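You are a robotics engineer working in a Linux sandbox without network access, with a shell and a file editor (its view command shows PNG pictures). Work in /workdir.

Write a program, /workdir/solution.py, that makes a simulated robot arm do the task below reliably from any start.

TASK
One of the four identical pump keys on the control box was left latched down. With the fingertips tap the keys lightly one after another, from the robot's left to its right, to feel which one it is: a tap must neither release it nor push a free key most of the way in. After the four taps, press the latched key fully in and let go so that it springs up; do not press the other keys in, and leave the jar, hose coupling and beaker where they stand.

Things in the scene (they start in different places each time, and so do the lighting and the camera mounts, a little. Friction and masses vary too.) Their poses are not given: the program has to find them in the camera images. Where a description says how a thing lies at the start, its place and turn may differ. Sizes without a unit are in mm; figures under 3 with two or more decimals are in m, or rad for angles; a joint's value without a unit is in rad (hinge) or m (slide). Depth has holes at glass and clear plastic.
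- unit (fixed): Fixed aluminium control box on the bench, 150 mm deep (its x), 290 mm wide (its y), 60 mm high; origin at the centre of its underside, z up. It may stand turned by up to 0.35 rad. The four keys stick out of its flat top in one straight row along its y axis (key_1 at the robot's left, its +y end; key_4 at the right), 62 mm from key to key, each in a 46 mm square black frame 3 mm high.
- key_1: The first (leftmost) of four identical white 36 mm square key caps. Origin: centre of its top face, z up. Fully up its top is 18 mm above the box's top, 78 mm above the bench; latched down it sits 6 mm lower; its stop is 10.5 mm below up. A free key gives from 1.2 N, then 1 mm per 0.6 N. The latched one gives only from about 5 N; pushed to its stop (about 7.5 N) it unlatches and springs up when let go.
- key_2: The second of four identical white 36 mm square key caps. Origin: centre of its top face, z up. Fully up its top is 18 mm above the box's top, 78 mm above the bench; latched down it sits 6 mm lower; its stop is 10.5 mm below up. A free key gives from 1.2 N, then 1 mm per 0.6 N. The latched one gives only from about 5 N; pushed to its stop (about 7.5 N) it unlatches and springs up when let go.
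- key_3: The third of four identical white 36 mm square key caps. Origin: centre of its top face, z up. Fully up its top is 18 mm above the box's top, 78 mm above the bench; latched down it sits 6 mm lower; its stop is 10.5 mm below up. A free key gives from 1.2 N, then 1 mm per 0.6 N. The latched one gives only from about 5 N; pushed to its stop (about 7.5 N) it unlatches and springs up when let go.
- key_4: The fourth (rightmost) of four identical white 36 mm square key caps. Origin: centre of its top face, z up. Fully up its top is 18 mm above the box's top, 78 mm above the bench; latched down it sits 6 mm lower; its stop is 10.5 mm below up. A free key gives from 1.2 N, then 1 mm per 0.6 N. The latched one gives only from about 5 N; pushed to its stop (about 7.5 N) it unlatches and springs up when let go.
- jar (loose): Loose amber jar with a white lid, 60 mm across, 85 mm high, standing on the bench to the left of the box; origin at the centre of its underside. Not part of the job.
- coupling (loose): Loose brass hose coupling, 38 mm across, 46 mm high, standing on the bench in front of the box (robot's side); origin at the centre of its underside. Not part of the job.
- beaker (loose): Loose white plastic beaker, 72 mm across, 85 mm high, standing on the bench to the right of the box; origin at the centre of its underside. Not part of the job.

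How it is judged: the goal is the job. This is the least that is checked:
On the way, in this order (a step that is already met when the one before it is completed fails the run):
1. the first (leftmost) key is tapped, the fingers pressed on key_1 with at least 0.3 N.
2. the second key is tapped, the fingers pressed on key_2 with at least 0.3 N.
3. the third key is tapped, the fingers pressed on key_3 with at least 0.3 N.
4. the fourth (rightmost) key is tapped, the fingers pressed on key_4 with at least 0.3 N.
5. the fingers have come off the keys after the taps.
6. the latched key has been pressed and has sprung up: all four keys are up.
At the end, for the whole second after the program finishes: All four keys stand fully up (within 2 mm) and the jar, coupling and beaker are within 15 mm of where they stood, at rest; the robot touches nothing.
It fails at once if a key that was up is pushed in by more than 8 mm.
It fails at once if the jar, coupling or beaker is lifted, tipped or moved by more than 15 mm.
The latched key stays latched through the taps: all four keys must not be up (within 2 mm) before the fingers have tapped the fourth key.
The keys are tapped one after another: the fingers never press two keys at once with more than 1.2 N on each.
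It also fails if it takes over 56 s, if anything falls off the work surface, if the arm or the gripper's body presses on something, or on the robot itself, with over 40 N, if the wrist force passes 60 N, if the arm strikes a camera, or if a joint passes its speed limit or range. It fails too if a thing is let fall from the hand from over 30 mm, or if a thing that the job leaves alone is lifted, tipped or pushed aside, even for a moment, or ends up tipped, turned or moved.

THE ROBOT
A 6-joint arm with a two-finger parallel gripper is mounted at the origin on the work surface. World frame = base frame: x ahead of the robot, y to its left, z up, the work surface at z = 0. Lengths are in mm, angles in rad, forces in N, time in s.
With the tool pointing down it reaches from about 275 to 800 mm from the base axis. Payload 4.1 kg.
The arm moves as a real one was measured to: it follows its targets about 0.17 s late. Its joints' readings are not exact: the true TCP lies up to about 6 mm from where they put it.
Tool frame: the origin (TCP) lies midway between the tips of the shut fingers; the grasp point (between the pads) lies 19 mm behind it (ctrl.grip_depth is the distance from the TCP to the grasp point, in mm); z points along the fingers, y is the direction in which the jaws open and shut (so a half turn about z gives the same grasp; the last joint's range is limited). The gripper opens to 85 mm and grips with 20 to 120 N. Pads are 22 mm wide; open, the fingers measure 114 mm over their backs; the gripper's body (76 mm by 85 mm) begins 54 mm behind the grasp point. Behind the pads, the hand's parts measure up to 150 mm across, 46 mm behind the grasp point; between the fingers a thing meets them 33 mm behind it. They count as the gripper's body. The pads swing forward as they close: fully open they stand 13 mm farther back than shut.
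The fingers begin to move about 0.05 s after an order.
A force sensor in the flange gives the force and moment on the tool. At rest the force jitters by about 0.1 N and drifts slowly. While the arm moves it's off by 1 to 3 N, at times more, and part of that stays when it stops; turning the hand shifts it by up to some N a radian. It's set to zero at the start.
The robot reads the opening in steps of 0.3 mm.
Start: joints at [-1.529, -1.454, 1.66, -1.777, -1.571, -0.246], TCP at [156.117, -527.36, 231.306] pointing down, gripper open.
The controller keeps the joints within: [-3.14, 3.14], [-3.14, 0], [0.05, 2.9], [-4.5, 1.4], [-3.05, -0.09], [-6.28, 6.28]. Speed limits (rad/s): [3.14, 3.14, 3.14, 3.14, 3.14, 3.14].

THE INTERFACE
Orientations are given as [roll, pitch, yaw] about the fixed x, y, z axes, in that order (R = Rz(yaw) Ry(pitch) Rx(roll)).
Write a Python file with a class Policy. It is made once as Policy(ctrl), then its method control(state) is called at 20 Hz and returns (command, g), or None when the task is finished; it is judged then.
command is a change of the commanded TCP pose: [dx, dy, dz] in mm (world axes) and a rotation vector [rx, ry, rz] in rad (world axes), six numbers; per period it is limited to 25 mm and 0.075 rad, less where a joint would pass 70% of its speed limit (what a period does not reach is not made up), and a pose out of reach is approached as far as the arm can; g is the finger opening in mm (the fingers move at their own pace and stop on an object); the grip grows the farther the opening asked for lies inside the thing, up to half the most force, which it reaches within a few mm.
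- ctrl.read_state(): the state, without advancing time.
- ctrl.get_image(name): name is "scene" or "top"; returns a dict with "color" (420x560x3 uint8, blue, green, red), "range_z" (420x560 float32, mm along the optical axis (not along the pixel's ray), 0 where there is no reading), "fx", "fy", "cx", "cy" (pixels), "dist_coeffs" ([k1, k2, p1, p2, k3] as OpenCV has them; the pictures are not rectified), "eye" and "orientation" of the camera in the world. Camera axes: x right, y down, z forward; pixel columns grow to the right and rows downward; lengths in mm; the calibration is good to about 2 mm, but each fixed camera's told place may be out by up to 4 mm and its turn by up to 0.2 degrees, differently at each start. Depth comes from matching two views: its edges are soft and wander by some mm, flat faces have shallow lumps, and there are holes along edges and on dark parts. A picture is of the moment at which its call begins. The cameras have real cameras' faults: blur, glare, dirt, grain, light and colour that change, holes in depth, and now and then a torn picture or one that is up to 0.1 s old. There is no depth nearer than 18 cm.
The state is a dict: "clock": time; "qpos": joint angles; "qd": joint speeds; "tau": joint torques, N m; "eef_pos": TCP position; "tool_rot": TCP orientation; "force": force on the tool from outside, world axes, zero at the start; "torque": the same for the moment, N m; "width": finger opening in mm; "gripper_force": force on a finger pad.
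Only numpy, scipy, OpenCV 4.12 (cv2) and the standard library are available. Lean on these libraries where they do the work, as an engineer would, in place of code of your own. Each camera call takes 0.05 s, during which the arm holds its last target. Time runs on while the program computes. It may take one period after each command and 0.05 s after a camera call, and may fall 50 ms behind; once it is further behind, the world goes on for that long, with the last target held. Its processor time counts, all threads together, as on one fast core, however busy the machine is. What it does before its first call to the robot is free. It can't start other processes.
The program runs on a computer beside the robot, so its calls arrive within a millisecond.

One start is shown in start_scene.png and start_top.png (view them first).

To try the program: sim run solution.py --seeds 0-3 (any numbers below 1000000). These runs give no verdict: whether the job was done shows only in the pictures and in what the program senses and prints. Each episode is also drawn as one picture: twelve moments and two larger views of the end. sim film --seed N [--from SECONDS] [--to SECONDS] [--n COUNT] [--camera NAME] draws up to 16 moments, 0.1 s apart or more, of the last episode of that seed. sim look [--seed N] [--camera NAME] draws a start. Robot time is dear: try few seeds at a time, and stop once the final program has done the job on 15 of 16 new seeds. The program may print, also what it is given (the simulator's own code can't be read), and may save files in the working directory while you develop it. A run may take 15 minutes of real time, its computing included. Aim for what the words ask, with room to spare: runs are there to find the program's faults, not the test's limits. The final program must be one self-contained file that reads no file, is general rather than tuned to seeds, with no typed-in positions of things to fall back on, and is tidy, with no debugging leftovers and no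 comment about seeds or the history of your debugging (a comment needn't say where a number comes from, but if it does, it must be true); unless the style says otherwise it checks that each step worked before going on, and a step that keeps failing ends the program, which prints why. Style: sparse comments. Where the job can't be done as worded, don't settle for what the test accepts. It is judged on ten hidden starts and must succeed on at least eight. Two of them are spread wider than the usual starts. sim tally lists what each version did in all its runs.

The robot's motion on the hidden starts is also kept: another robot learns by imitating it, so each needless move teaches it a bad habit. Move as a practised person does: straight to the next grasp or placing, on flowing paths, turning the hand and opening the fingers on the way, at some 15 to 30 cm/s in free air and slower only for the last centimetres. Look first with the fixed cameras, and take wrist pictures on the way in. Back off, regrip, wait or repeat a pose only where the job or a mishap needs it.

View /workdir/start_scene.png

View /workdir/start_top.png

```bash
cd /workdir; ls -la; sim --help; sim run --help; sim look --help; sim film --help; nproc; python3 -c "import cv2,scipy;print(cv2.__version__)"
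```

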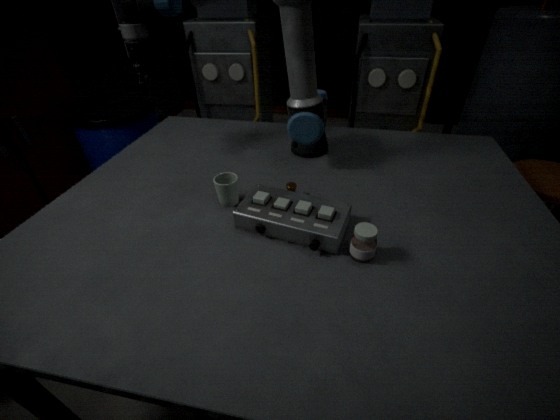

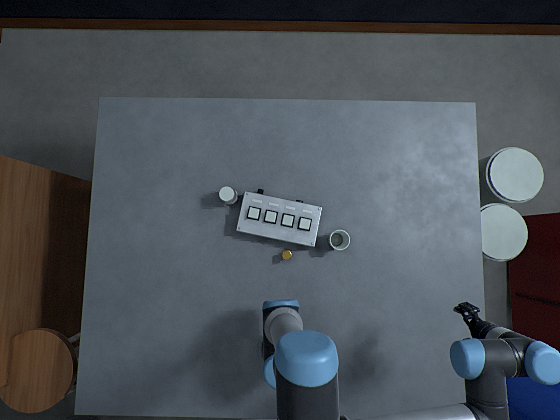

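```text
total 608
drwxr-xr-x  3 agent agent   4096 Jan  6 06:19 .
drwxr-xr-x 23 root  root    4096 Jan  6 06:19 ..
drwxr-xr-x  2 agent agent   4096 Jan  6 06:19 pics
-rw-r--r--  1 agent agent 270471 Jan  1  1970 start_scene.png
-rw-r--r--  1 agent agent 334035 Jan  1  1970 start_top.png
usage: sim [-h] {run,look,film,tally} ...

positional arguments:
  {run,look,film,tally}

options:
  -h, --help            show this help message and exit
usage: sim run [-h] [--seeds SEEDS] [--film] program

positional arguments:
  program

options:
  -h, --help     show this help message and exit
  --seeds SEEDS
  --film
usage: sim look [-h] [--seed SEED] [--camera CAMERA]

options:
  -h, --help       show this help message and exit
  --seed SEED
  --camera CAMERA
usage: sim film [-h] [--seed SEED] [--from START] [--to STOP] [--n N]
                [--camera CAMERA]

options:
  -h, --help       show this help message and exit
  --seed SEED
  --from START
  --to STOP
  --n N
  --camera CAMERA
4
4.12.0
```

```bash
cd /workdir; mkdir -p data; cat > grab.py <<'E'
import pickle,time,os
class Policy:
    def __init__(s,ctrl):
        s.c=ctrl
    def control(s,state):
        d={'state':state,'top':[s.c.get_image('top') for _ in range(5)],'scene':[s.c.get_image('scene') for _ in range(5)]}
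        n=len(os.listdir('/workdir/data'))
        pickle.dump(d,open('/workdir/data/%d.pkl'%n,'wb'))
        print(state, [a for a in dir(s.c) if a[0]!='_'])
        for k in('top','scene'): print({a:b for a,b in d[k][0].items() if a not in('color','range_z')})
        return None
E
sim run grab.py --seeds 0-5; ls data pics
```

```text
seed 0: ran (1.8 s)
  peaks (forces smoothed over 0.04 s; joint_speed as a share of its limit): {'wrist_N': 0.03, 'joint_speed': 0.0}
  printed:
    {'clock': 0.0, 'qpos': array([-1.5291  , -1.4535  ,  1.660008, -1.777296, -1.5708  , -0.246108]), 'qd': array([ 3.00181129e-04, -1.36193969e-04, -1.02306798e-03,  3.23822112e-05,
           -1.06777969e-03, -1.20046351e-04]), 'tau': array([ 1.78808498e-02, -2.80794749e+01, -2.26306309e+01, -2.52763357e+00,
           -3.53031094e-03,  8.72047250e-03]), 'eef_pos': array([ 156.11713696, -527.35629791,  231.30185795]), 'tool_rot': array([ 3.14159112e+00,  8.97079868e-06, -1.28299200e+00]), 'force': array([0., 0., 0.]), 'torque': array([-7.12216829e-05, -1.00211183e-03,  6.06187869e-04]), 'gripper_force': 0.0, 'width': 85.488} ['MotionError', 'get_image', 'grip_depth', 'read_state']
    {'fx': 320.4075, 'fy': 320.45125, 'cx': 281.24125000000004, 'cy': 205.66750000000002, 'dist_coeffs': array([-0.03299,  0.0374 ,  0.00034, -0.00014, -0.01302]), 'eye': array([ 409.81447861,    3.88672642, 1221.21075951]), 'orientation': array([-3.04787831e+00,  4.29184371e-04, -1.55828971e+00])}
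    {'fx': 304.7566666666667, 'fy': 304.7566666666667, 'cx': 287.935, 'cy': 209.08583333333334, 'dist_coeffs': array([0., 0., 0., 0., 0.]), 'eye': array([1099.25144479,  113.83954904,  573.20749388]), 'orientation': array([-2.27628247, -0.00609755,  1.76588519])}
seed 1: ran (1.8 s)
  peaks (forces smoothed over 0.04 s; joint_speed as a share of its limit): {'wrist_N': 0.03, 'joint_speed': 0.0}
  printed:
    {'clock': 0.0, 'qpos': array([-1.5291  , -1.4535  ,  1.659996, -1.777296, -1.5708  , -0.246096]), 'qd': array([-0.00022258,  0.00023231, -0.00091157,  0.00031554,  0.00038689,
            0.00053956]), 'tau': array([ 2.26044443e-02, -2.81080384e+01, -2.26198500e+01, -2.52439872e+00,
            2.05400755e-02,  2.02919872e-02]), 'eef_pos': array([ 156.11731392, -527.36053952,  231.307662  ]), 'tool_rot': array([ 3.14158820e+00, -2.66767054e-06, -1.28300400e+00]), 'force': array([0., 0., 0.]), 'torque': array([0.01161505, 0.00774292, 0.00437668]), 'gripper_force': 0.0, 'width': 85.488} ['MotionError', 'get_image', 'grip_depth', 'read_state']
    {'fx': 320.4075, 'fy': 320.45125, 'cx': 281.24125000000004, 'cy': 205.66750000000002, 'dist_coeffs': array([-0.03299,  0.0374 ,  0.00034, -0.00014, -0.01302]), 'eye': array([ 411.64758937,   23.80773084, 1204.68646232]), 'orientation': array([-3.04511163, -0.02671265, -1.55658566])}
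    {'fx': 304.7566666666667, 'fy': 304.7566666666667, 'cx': 287.935, 'cy': 209.08583333333334, 'dist_coeffs': array([0., 0., 0., 0., 0.]), 'eye': array([1082.53705724,  134.00342156,  575.56096668]), 'orientation': array([-2.31502074,  0.01562679,  1.79678606])}
seed 2: ran (1.8 s)
  peaks (forces smoothed over 0.04 s; joint_speed as a share of its limit): {'wrist_N': 0.03, 'joint_speed': 0.0}
  printed:
    {'clock': 0.0, 'qpos': array([-1.5291  , -1.4535  ,  1.659996, -1.777296, -1.5708  , -0.246096]), 'qd': array([-3.16847556e-04, -2.39663950e-04,  2.14683895e-04,  6.19752033e-04,
            2.06012618e-05, -6.75901852e-04]), 'tau': array([ 1.79591011e-02, -2.81272392e+01, -2.26314821e+01, -2.52806781e+00,
           -1.55380930e-03, -1.56831162e-02]), 'eef_pos': array([ 156.11731392, -527.36053952,  231.307662  ]), 'tool_rot': array([ 3.14158820e+00, -2.66767054e-06, -1.28300400e+00]), 'force': array([0., 0., 0.]), 'torque': array([-0.0001783 ,  0.00168741,  0.00127247]), 'gripper_force': 0.0, 'width': 85.488} ['MotionError', 'get_image', 'grip_depth', 'read_state']
    {'fx': 320.4075, 'fy': 320.45125, 'cx': 281.24125000000004, 'cy': 205.66750000000002, 'dist_coeffs': array([-0.03299,  0.0374 ,  0.00034, -0.00014, -0.01302]), 'eye': array([ 407.71324378,   -3.89448087, 1203.69808111]), 'orientation': array([-3.05244249,  0.03024271, -1.56812486])}
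    {'fx': 304.7566666666667, 'fy': 304.7566666666667, 'cx': 287.935, 'cy': 209.08583333333334, 'dist_coeffs': array([0., 0., 0., 0., 0.]), 'eye': array([1072.41343252,  138.4661232 ,  569.71644147]), 'orientation': array([-2.2824363 , -0.01408269,  1.79823621])}
seed 3: ran (1.8 s)
  peaks (forces smoothed over 0.04 s; joint_speed as a share of its limit): {'wrist_N': 0.03, 'joint_speed': 0.0}
  printed:
    {'clock': 0.0, 'qpos': array([-1.5291  , -1.4535  ,  1.659996, -1.777296, -1.5708  , -0.246096]), 'qd': array([-0.00044134,  0.00047676, -0.00018331,  0.00077023, -0.00058679,
           -0.00049838]), 'tau': array([-2.72051640e-04, -2.81594983e+01, -2.26363894e+01, -2.50363009e+00,
            8.72507684e-03, -3.11622997e-03]), 'eef_pos': array([ 156.11731392, -527.36053952,  231.307662  ]), 'tool_rot': array([ 3.14158820e+00, -2.66767054e-06, -1.28300400e+00]), 'force': array([0., 0., 0.]), 'torque': array([-0.00914388,  0.00143218,  0.00697061]), 'gripper_force': 0.0, 'width': 85.488} ['MotionError', 'get_image', 'grip_depth', 'read_state']
    {'fx': 320.4075, 'fy': 320.45125, 'cx': 281.24125000000004, 'cy': 205.66750000000002, 'dist_coeffs': array([-0.03299,  0.0374 ,  0.00034, -0.00014, -0.01302]), 'eye': array([ 436.85111569,   -7.53415881, 1237.02995677]), 'orientation': array([-3.08842355,  0.00643743, -1.55593806])}
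    {'fx': 304.7566666666667, 'fy': 304.7566666666667, 'cx': 287.935, 'cy': 209.08583333333334, 'dist_coeffs': array([0., 0., 0., 0., 0.]), 'eye': array([1088.76990202,  137.80433923,  570.25293376]), 'orientation': array([-2.26098301,  0.00326016,  1.81561612])}
seed 4: ran (1.8 s)
  peaks (forces smoothed over 0.04 s; joint_speed as a share of its limit): {'wrist_N': 0.03, 'joint_speed': 0.0}
  printed:
    {'clock': 0.0, 'qpos': array([-1.5291  , -1.4535  ,  1.659996, -1.777296, -1.5708  , -0.246096]), 'qd': array([-1.60459284e-04,  2.78064220e-04, -4.81058134e-04,  9.56967834e-06,
           -7.86362551e-04,  5.97739221e-05]), 'tau': array([ 1.41603280e-02, -2.81441400e+01, -2.26364870e+01, -2.51942973e+00,
           -2.10340926e-02, -1.19123322e-02]), 'eef_pos': array([ 156.11731392, -527.36053952,  231.307662  ]), 'tool_rot': array([ 3.14158820e+00, -2.66767054e-06, -1.28300400e+00]), 'force': array([0., 0., 0.]), 'torque': array([ 0.00162205, -0.00303378,  0.0141966 ]), 'gripper_force': 0.0, 'width': 85.488} ['MotionError', 'get_image', 'grip_depth', 'read_state']
    {'fx': 320.4075, 'fy': 320.45125, 'cx': 281.24125000000004, 'cy': 205.66750000000002, 'dist_coeffs': array([-0.03299,  0.0374 ,  0.00034, -0.00014, -0.01302]), 'eye': array([ 427.9270554 ,   -5.07738352, 1229.34576914]), 'orientation': array([-3.04915891e+00,  2.54102853e-03, -1.59674965e+00])}
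    {'fx': 304.7566666666667, 'fy': 304.7566666666667, 'cx': 287.935, 'cy': 209.08583333333334, 'dist_coeffs': array([0., 0., 0., 0., 0.]), 'eye': array([1112.48328458,  129.06000037,  562.82854988]), 'orientation': array([-2.21261444, -0.01592596,  1.78992558])}
seed 5: ran (1.8 s)
  peaks (forces smoothed over 0.04 s; joint_speed as a share of its limit): {'wrist_N': 0.03, 'joint_speed': 0.0}
  printed:
    {'clock': 0.0, 'qpos': array([-1.5291  , -1.4535  ,  1.659996, -1.777308, -1.5708  , -0.246108]), 'qd': array([ 0.00012758,  0.00089687, -0.00063458, -0.00032771, -0.00020447,
           -0.00013193]), 'tau': array([ 1.63149223e-02, -2.81840626e+01, -2.26583046e+01, -2.50939003e+00,
           -2.68803798e-02,  1.01485629e-02]), 'eef_pos': array([ 156.11745068, -527.36381746,  231.30886203]), 'tool_rot': array([ 3.14158527e+00, -1.43060328e-05, -1.28299200e+00]), 'force': array([0., 0., 0.]), 'torque': array([-0.01366268, -0.00480531, -0.00116562]), 'gripper_force': 0.0, 'width': 85.488} ['MotionError', 'get_image', 'grip_depth', 'read_state']
    {'fx': 320.4075, 'fy': 320.45125, 'cx': 281.24125000000004, 'cy': 205.66750000000002, 'dist_coeffs': array([-0.03299,  0.0374 ,  0.00034, -0.00014, -0.01302]), 'eye': array([ 414.44852116,    3.51313087, 1236.44262711]), 'orientation': array([-3.05817272, -0.00585983, -1.576357  ])}
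    {'fx': 304.7566666666667, 'fy': 304.7566666666667, 'cx': 287.935, 'cy': 209.08583333333334, 'dist_coeffs': array([0., 0., 0., 0., 0.]), 'eye': array([1110.47031657,  133.76328257,  570.61787356]), 'orientation': array([-2.25216044e+00,  1.18920002e-03,  1.80226489e+00])}
6 run
data:
0.pkl
1.pkl
2.pkl
3.pkl
4.pkl
5.pkl

pics:
```

```bash
cd /workdir; cat > viz.py <<'E'
import pickle,cv2,numpy as np
from scipy.spatial.transform import Rotation as R
def cloud(im):
    h,w=im['range_z'].shape
    K=np.array([[im['fx'],0,im['cx']],[0,im['fy'],im['cy']],[0,0,1]])
    uv=np.stack(np.meshgrid(np.arange(w),np.arange(h)),-1).reshape(-1,1,2).astype(np.float32)
    n=cv2.undistortPoints(uv,K,im['dist_coeffs']).reshape(h,w,2)
    r=np.dstack([n,np.ones((h,w))])@R.from_euler('xyz',im['orientation']).as_matrix().T
    return im['eye']+r*im['range_z'][...,None]
rows=[]
for i in range(6):
    d=pickle.load(open(f'data/{i}.pkl','rb'));row=[]
    for c,(x,y) in (('top',(200,160)),('scene',(205,160))):
        im=d[c][0];P=cloud(im)
        z=cv2.applyColorMap(np.clip((P[...,2]+10)*2.3,0,255).astype(np.uint8),cv2.COLORMAP_TURBO);z[im['range_z']==0]=0
        for a in(im['color'],z): row.append(cv2.resize(a[y:y+110,x:x+165],None,fx=3,fy=3,interpolation=cv2.INTER_NEAREST))
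    rows.append(np.hstack(row))
cv2.imwrite('v.png',np.vstack(rows))
E
python3 viz.py
```

View /workdir/v.png

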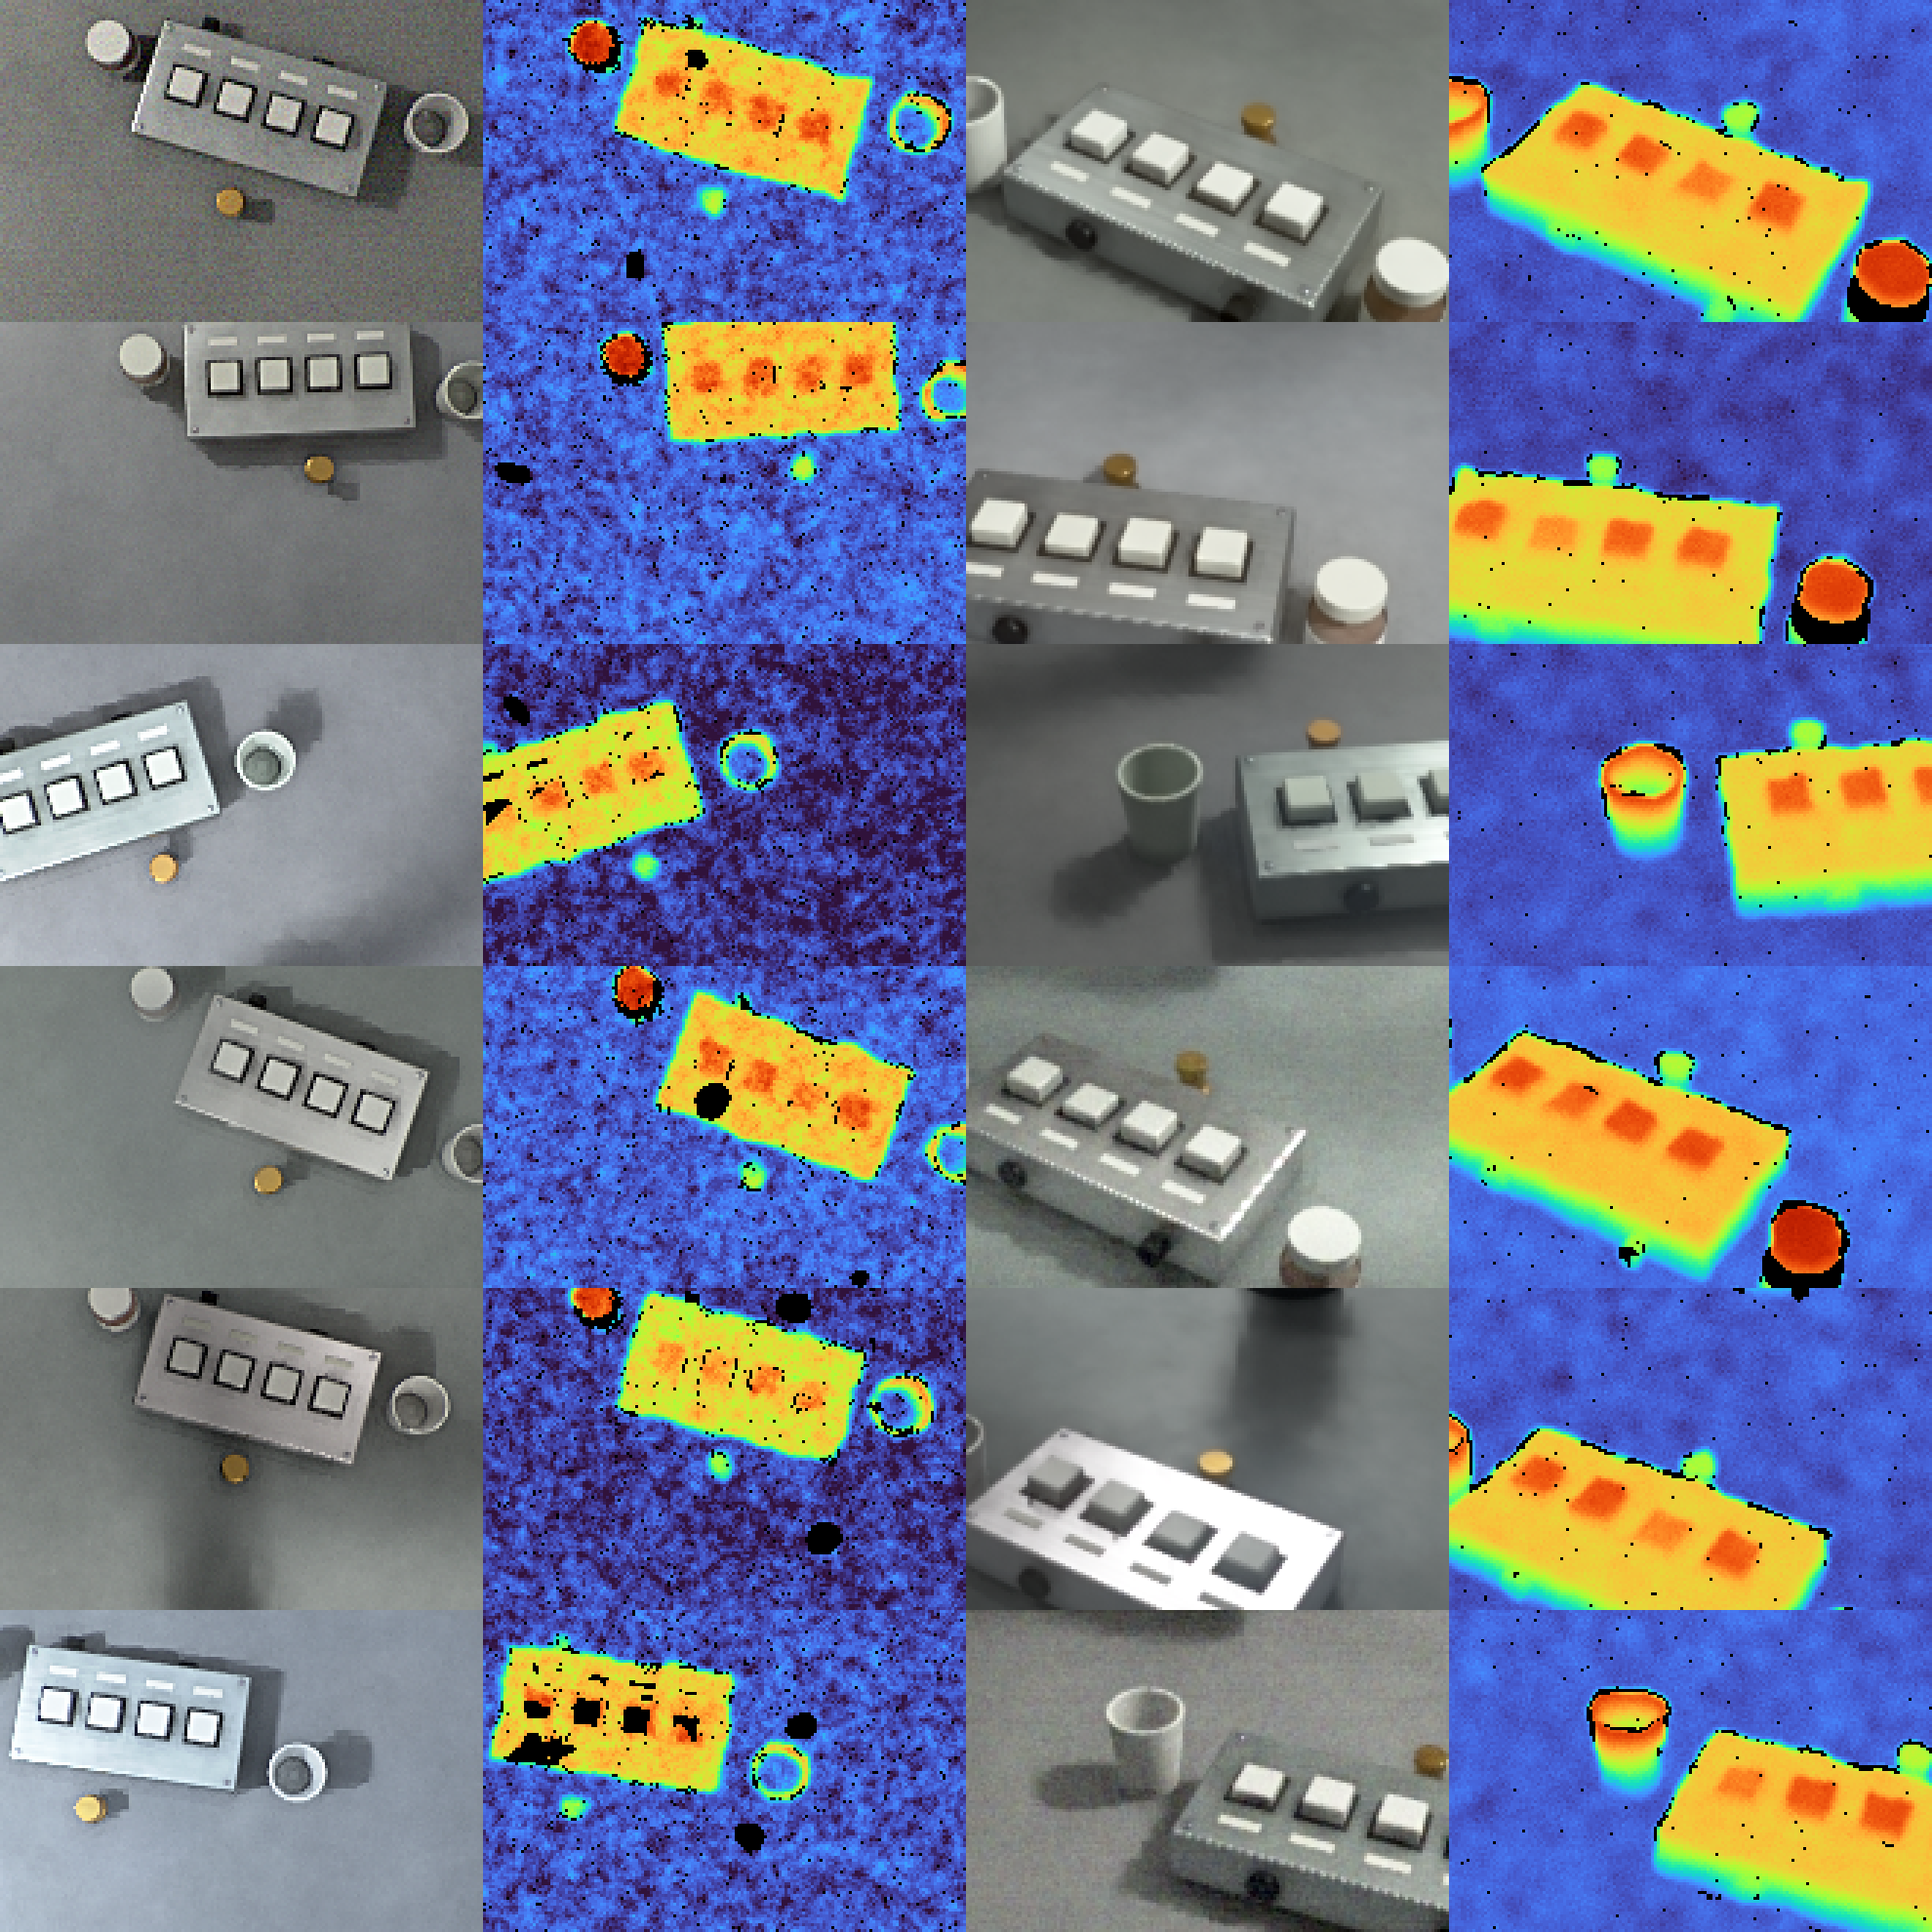

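```bash
cd /workdir; cat > perc.py <<'E'
import cv2
import numpy as np
from scipy.spatial.transform import Rotation

BOX_SIZE = (150.0, 290.0)
BOX_TOP = 60.0
KEY_UP = 78.0
KEY_OFFSETS = 62.0 * np.array([1.5, 0.5, -0.5, -1.5])
CELL = 2.0


class View:
    """A few pictures from one fixed camera, merged by their median."""

    def __init__(self, shots):
        first = shots[0]
        self.eye = np.asarray(first["eye"], float)
        self.rot = Rotation.from_euler("xyz", first["orientation"]).as_matrix()
        self.dist = np.asarray(first["dist_coeffs"], float)
        self.matrix = np.array([[first["fx"], 0, first["cx"]], [0, first["fy"], first["cy"]], [0, 0, 1]])
        self.gray = median3([cv2.cvtColor(s["color"], cv2.COLOR_BGR2GRAY) for s in shots]).astype(np.float32)
        depth = median3([s["range_z"] for s in shots])
        rows, cols = np.nonzero(depth)
        pixels = np.column_stack([cols, rows]).astype(np.float32)[:, None]
        rays = cv2.undistortPoints(pixels, self.matrix, self.dist)[:, 0]
        rays = np.column_stack([rays, np.ones(len(rays))])
        self.points = self.eye + (rays * depth[rows, cols, None]) @ self.rot.T

    def sample(self, points):
        local = (points.reshape(-1, 3) - self.eye) @ self.rot
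        pixels = cv2.projectPoints(local, np.zeros(3), np.zeros(3), self.matrix, self.dist)[0]
        pixels = pixels.reshape(*points.shape[:2], 2).astype(np.float32)
        return cv2.remap(self.gray, pixels, None, cv2.INTER_LINEAR)


def median3(images):
    a, b, c = images
    return np.maximum(np.minimum(a, b), np.minimum(np.maximum(a, b), c))


def axes(yaw):
    """Rows: the box's x and y axes in the world."""
    return np.array([[np.cos(yaw), np.sin(yaw)], [-np.sin(yaw), np.cos(yaw)]])


def find_box(view):
    """Rough centre and yaw of the box-sized patch at the height of the box's top."""
    cell, reach = 5.0, 900.0
    p = view.points
    p = p[(abs(p[:, 2] - BOX_TOP - 5) < 22) & (np.hypot(p[:, 0], p[:, 1]) < reach)]
    size = int(2 * reach / cell) + 1
    index = ((p[:, :2] + reach) / cell).round().astype(int)
    mask = np.zeros((size, size), np.uint8)
    mask[index[:, 1], index[:, 0]] = 1
    mask = cv2.morphologyEx(mask, cv2.MORPH_CLOSE, np.ones((3, 3), np.uint8))
    cv2.drawContours(mask, cv2.findContours(mask, cv2.RETR_EXTERNAL, cv2.CHAIN_APPROX_SIMPLE)[0], -1, 1, -1)
    mask = cv2.morphologyEx(mask, cv2.MORPH_OPEN, cv2.getStructuringElement(cv2.MORPH_ELLIPSE, (17, 17)))
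    best, best_error = None, 70.0
    for contour in cv2.findContours(mask, cv2.RETR_EXTERNAL, cv2.CHAIN_APPROX_SIMPLE)[0]:
        centre, sides, angle = cv2.minAreaRect(contour)
        error = np.abs(np.sort(sides) * cell - BOX_SIZE).sum()
        if error < best_error:
            yaw = np.radians(angle + (0 if sides[0] < sides[1] else 90))
            best, best_error = (np.array(centre) * cell - reach, (yaw + np.pi / 2) % np.pi - np.pi / 2), error
    return best


def fit_frames(view, centre, yaw):
    """Refine the row's pose by matching the four black frames; returns score, centre, yaw."""
    def grid(half_x, half_y):
        return np.meshgrid(np.arange(-half_x, half_x + 1, CELL), np.arange(-half_y, half_y + 1, CELL))

    x, y = grid(28, 122)
    ring = np.maximum(abs(x), abs(y[..., None] - KEY_OFFSETS).min(-1))
    template = (-np.exp(-0.5 * ((ring - 20.5) / 2.5) ** 2)).astype(np.float32)
    ...
E
cat > t1.py <<'E'
from perc import *
import pickle,time
rows=[]
for i in range(6):
    d=pickle.load(open(f'data/{i}.pkl','rb'))
    t=time.process_time();T=View(d['top'][:3]);S=View(d['scene'][:3]);t1=time.process_time()
    a=find_box(T);b=find_box(S);print(a,b,t1-t,time.process_time()-t1)
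    c,yaw=a
    x,y=np.meshgrid(np.arange(-90,90,1.),np.arange(-160,160,1.))
    row=[]
    for V,z in((T,70),(S,78)):
        P=np.dstack([c+np.dstack([x,y])@axes(yaw),np.full(x.shape,z)])
        g=V.sample(P).astype(np.uint8); g[160,:]=0; g[:,90]=0
        row.append(g)
    rows.append(np.vstack(row))
cv2.imwrite('v.png',cv2.resize(np.hstack(rows),None,fx=1.5,fy=1.5))
E
python3 t1.py
```

View /workdir/v.png

```text
(array([544.74319458,   6.04057312]), np.float64(-0.2984989460429315)) (array([536.6519165 ,   6.82540894]), np.float64(-0.2880554929862402)) 0.27273177800000004 0.0809626189999999
(array([605.82977295, -72.44468689]), np.float64(0.06656816654816056)) (array([600.39886475, -72.8692627 ]), np.float64(0.03844259301605013)) 0.2804977499999999 0.06332995100000005
(array([506.48376465, 175.0440979 ]), np.float64(0.3514448189111201)) (array([509.12811279, 173.79013062]), np.float64(0.30288483946315603)) 0.2560851850000003 0.064424861
(array([538.76846313, -72.78884888]), np.float64(-0.3409788954327313)) (array([537.5, -77.5]), np.float64(-0.3217506060462503)) 0.2530534959999997 0.06525851999999999
(array([594.33227539, -30.41046143]), np.float64(-0.3109983594611645)) (array([586.61102295, -28.62548828]), np.float64(-0.2880554929862402)) 0.300023956 0.06283138600000004
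(array([550.12985229, 134.59533691]), np.float64(-0.15264933104808875)) (array([544.32556152, 131.31843567]), np.float64(-0.15991310292127991)) 0.24101185199999975 0.06468992700000031
```

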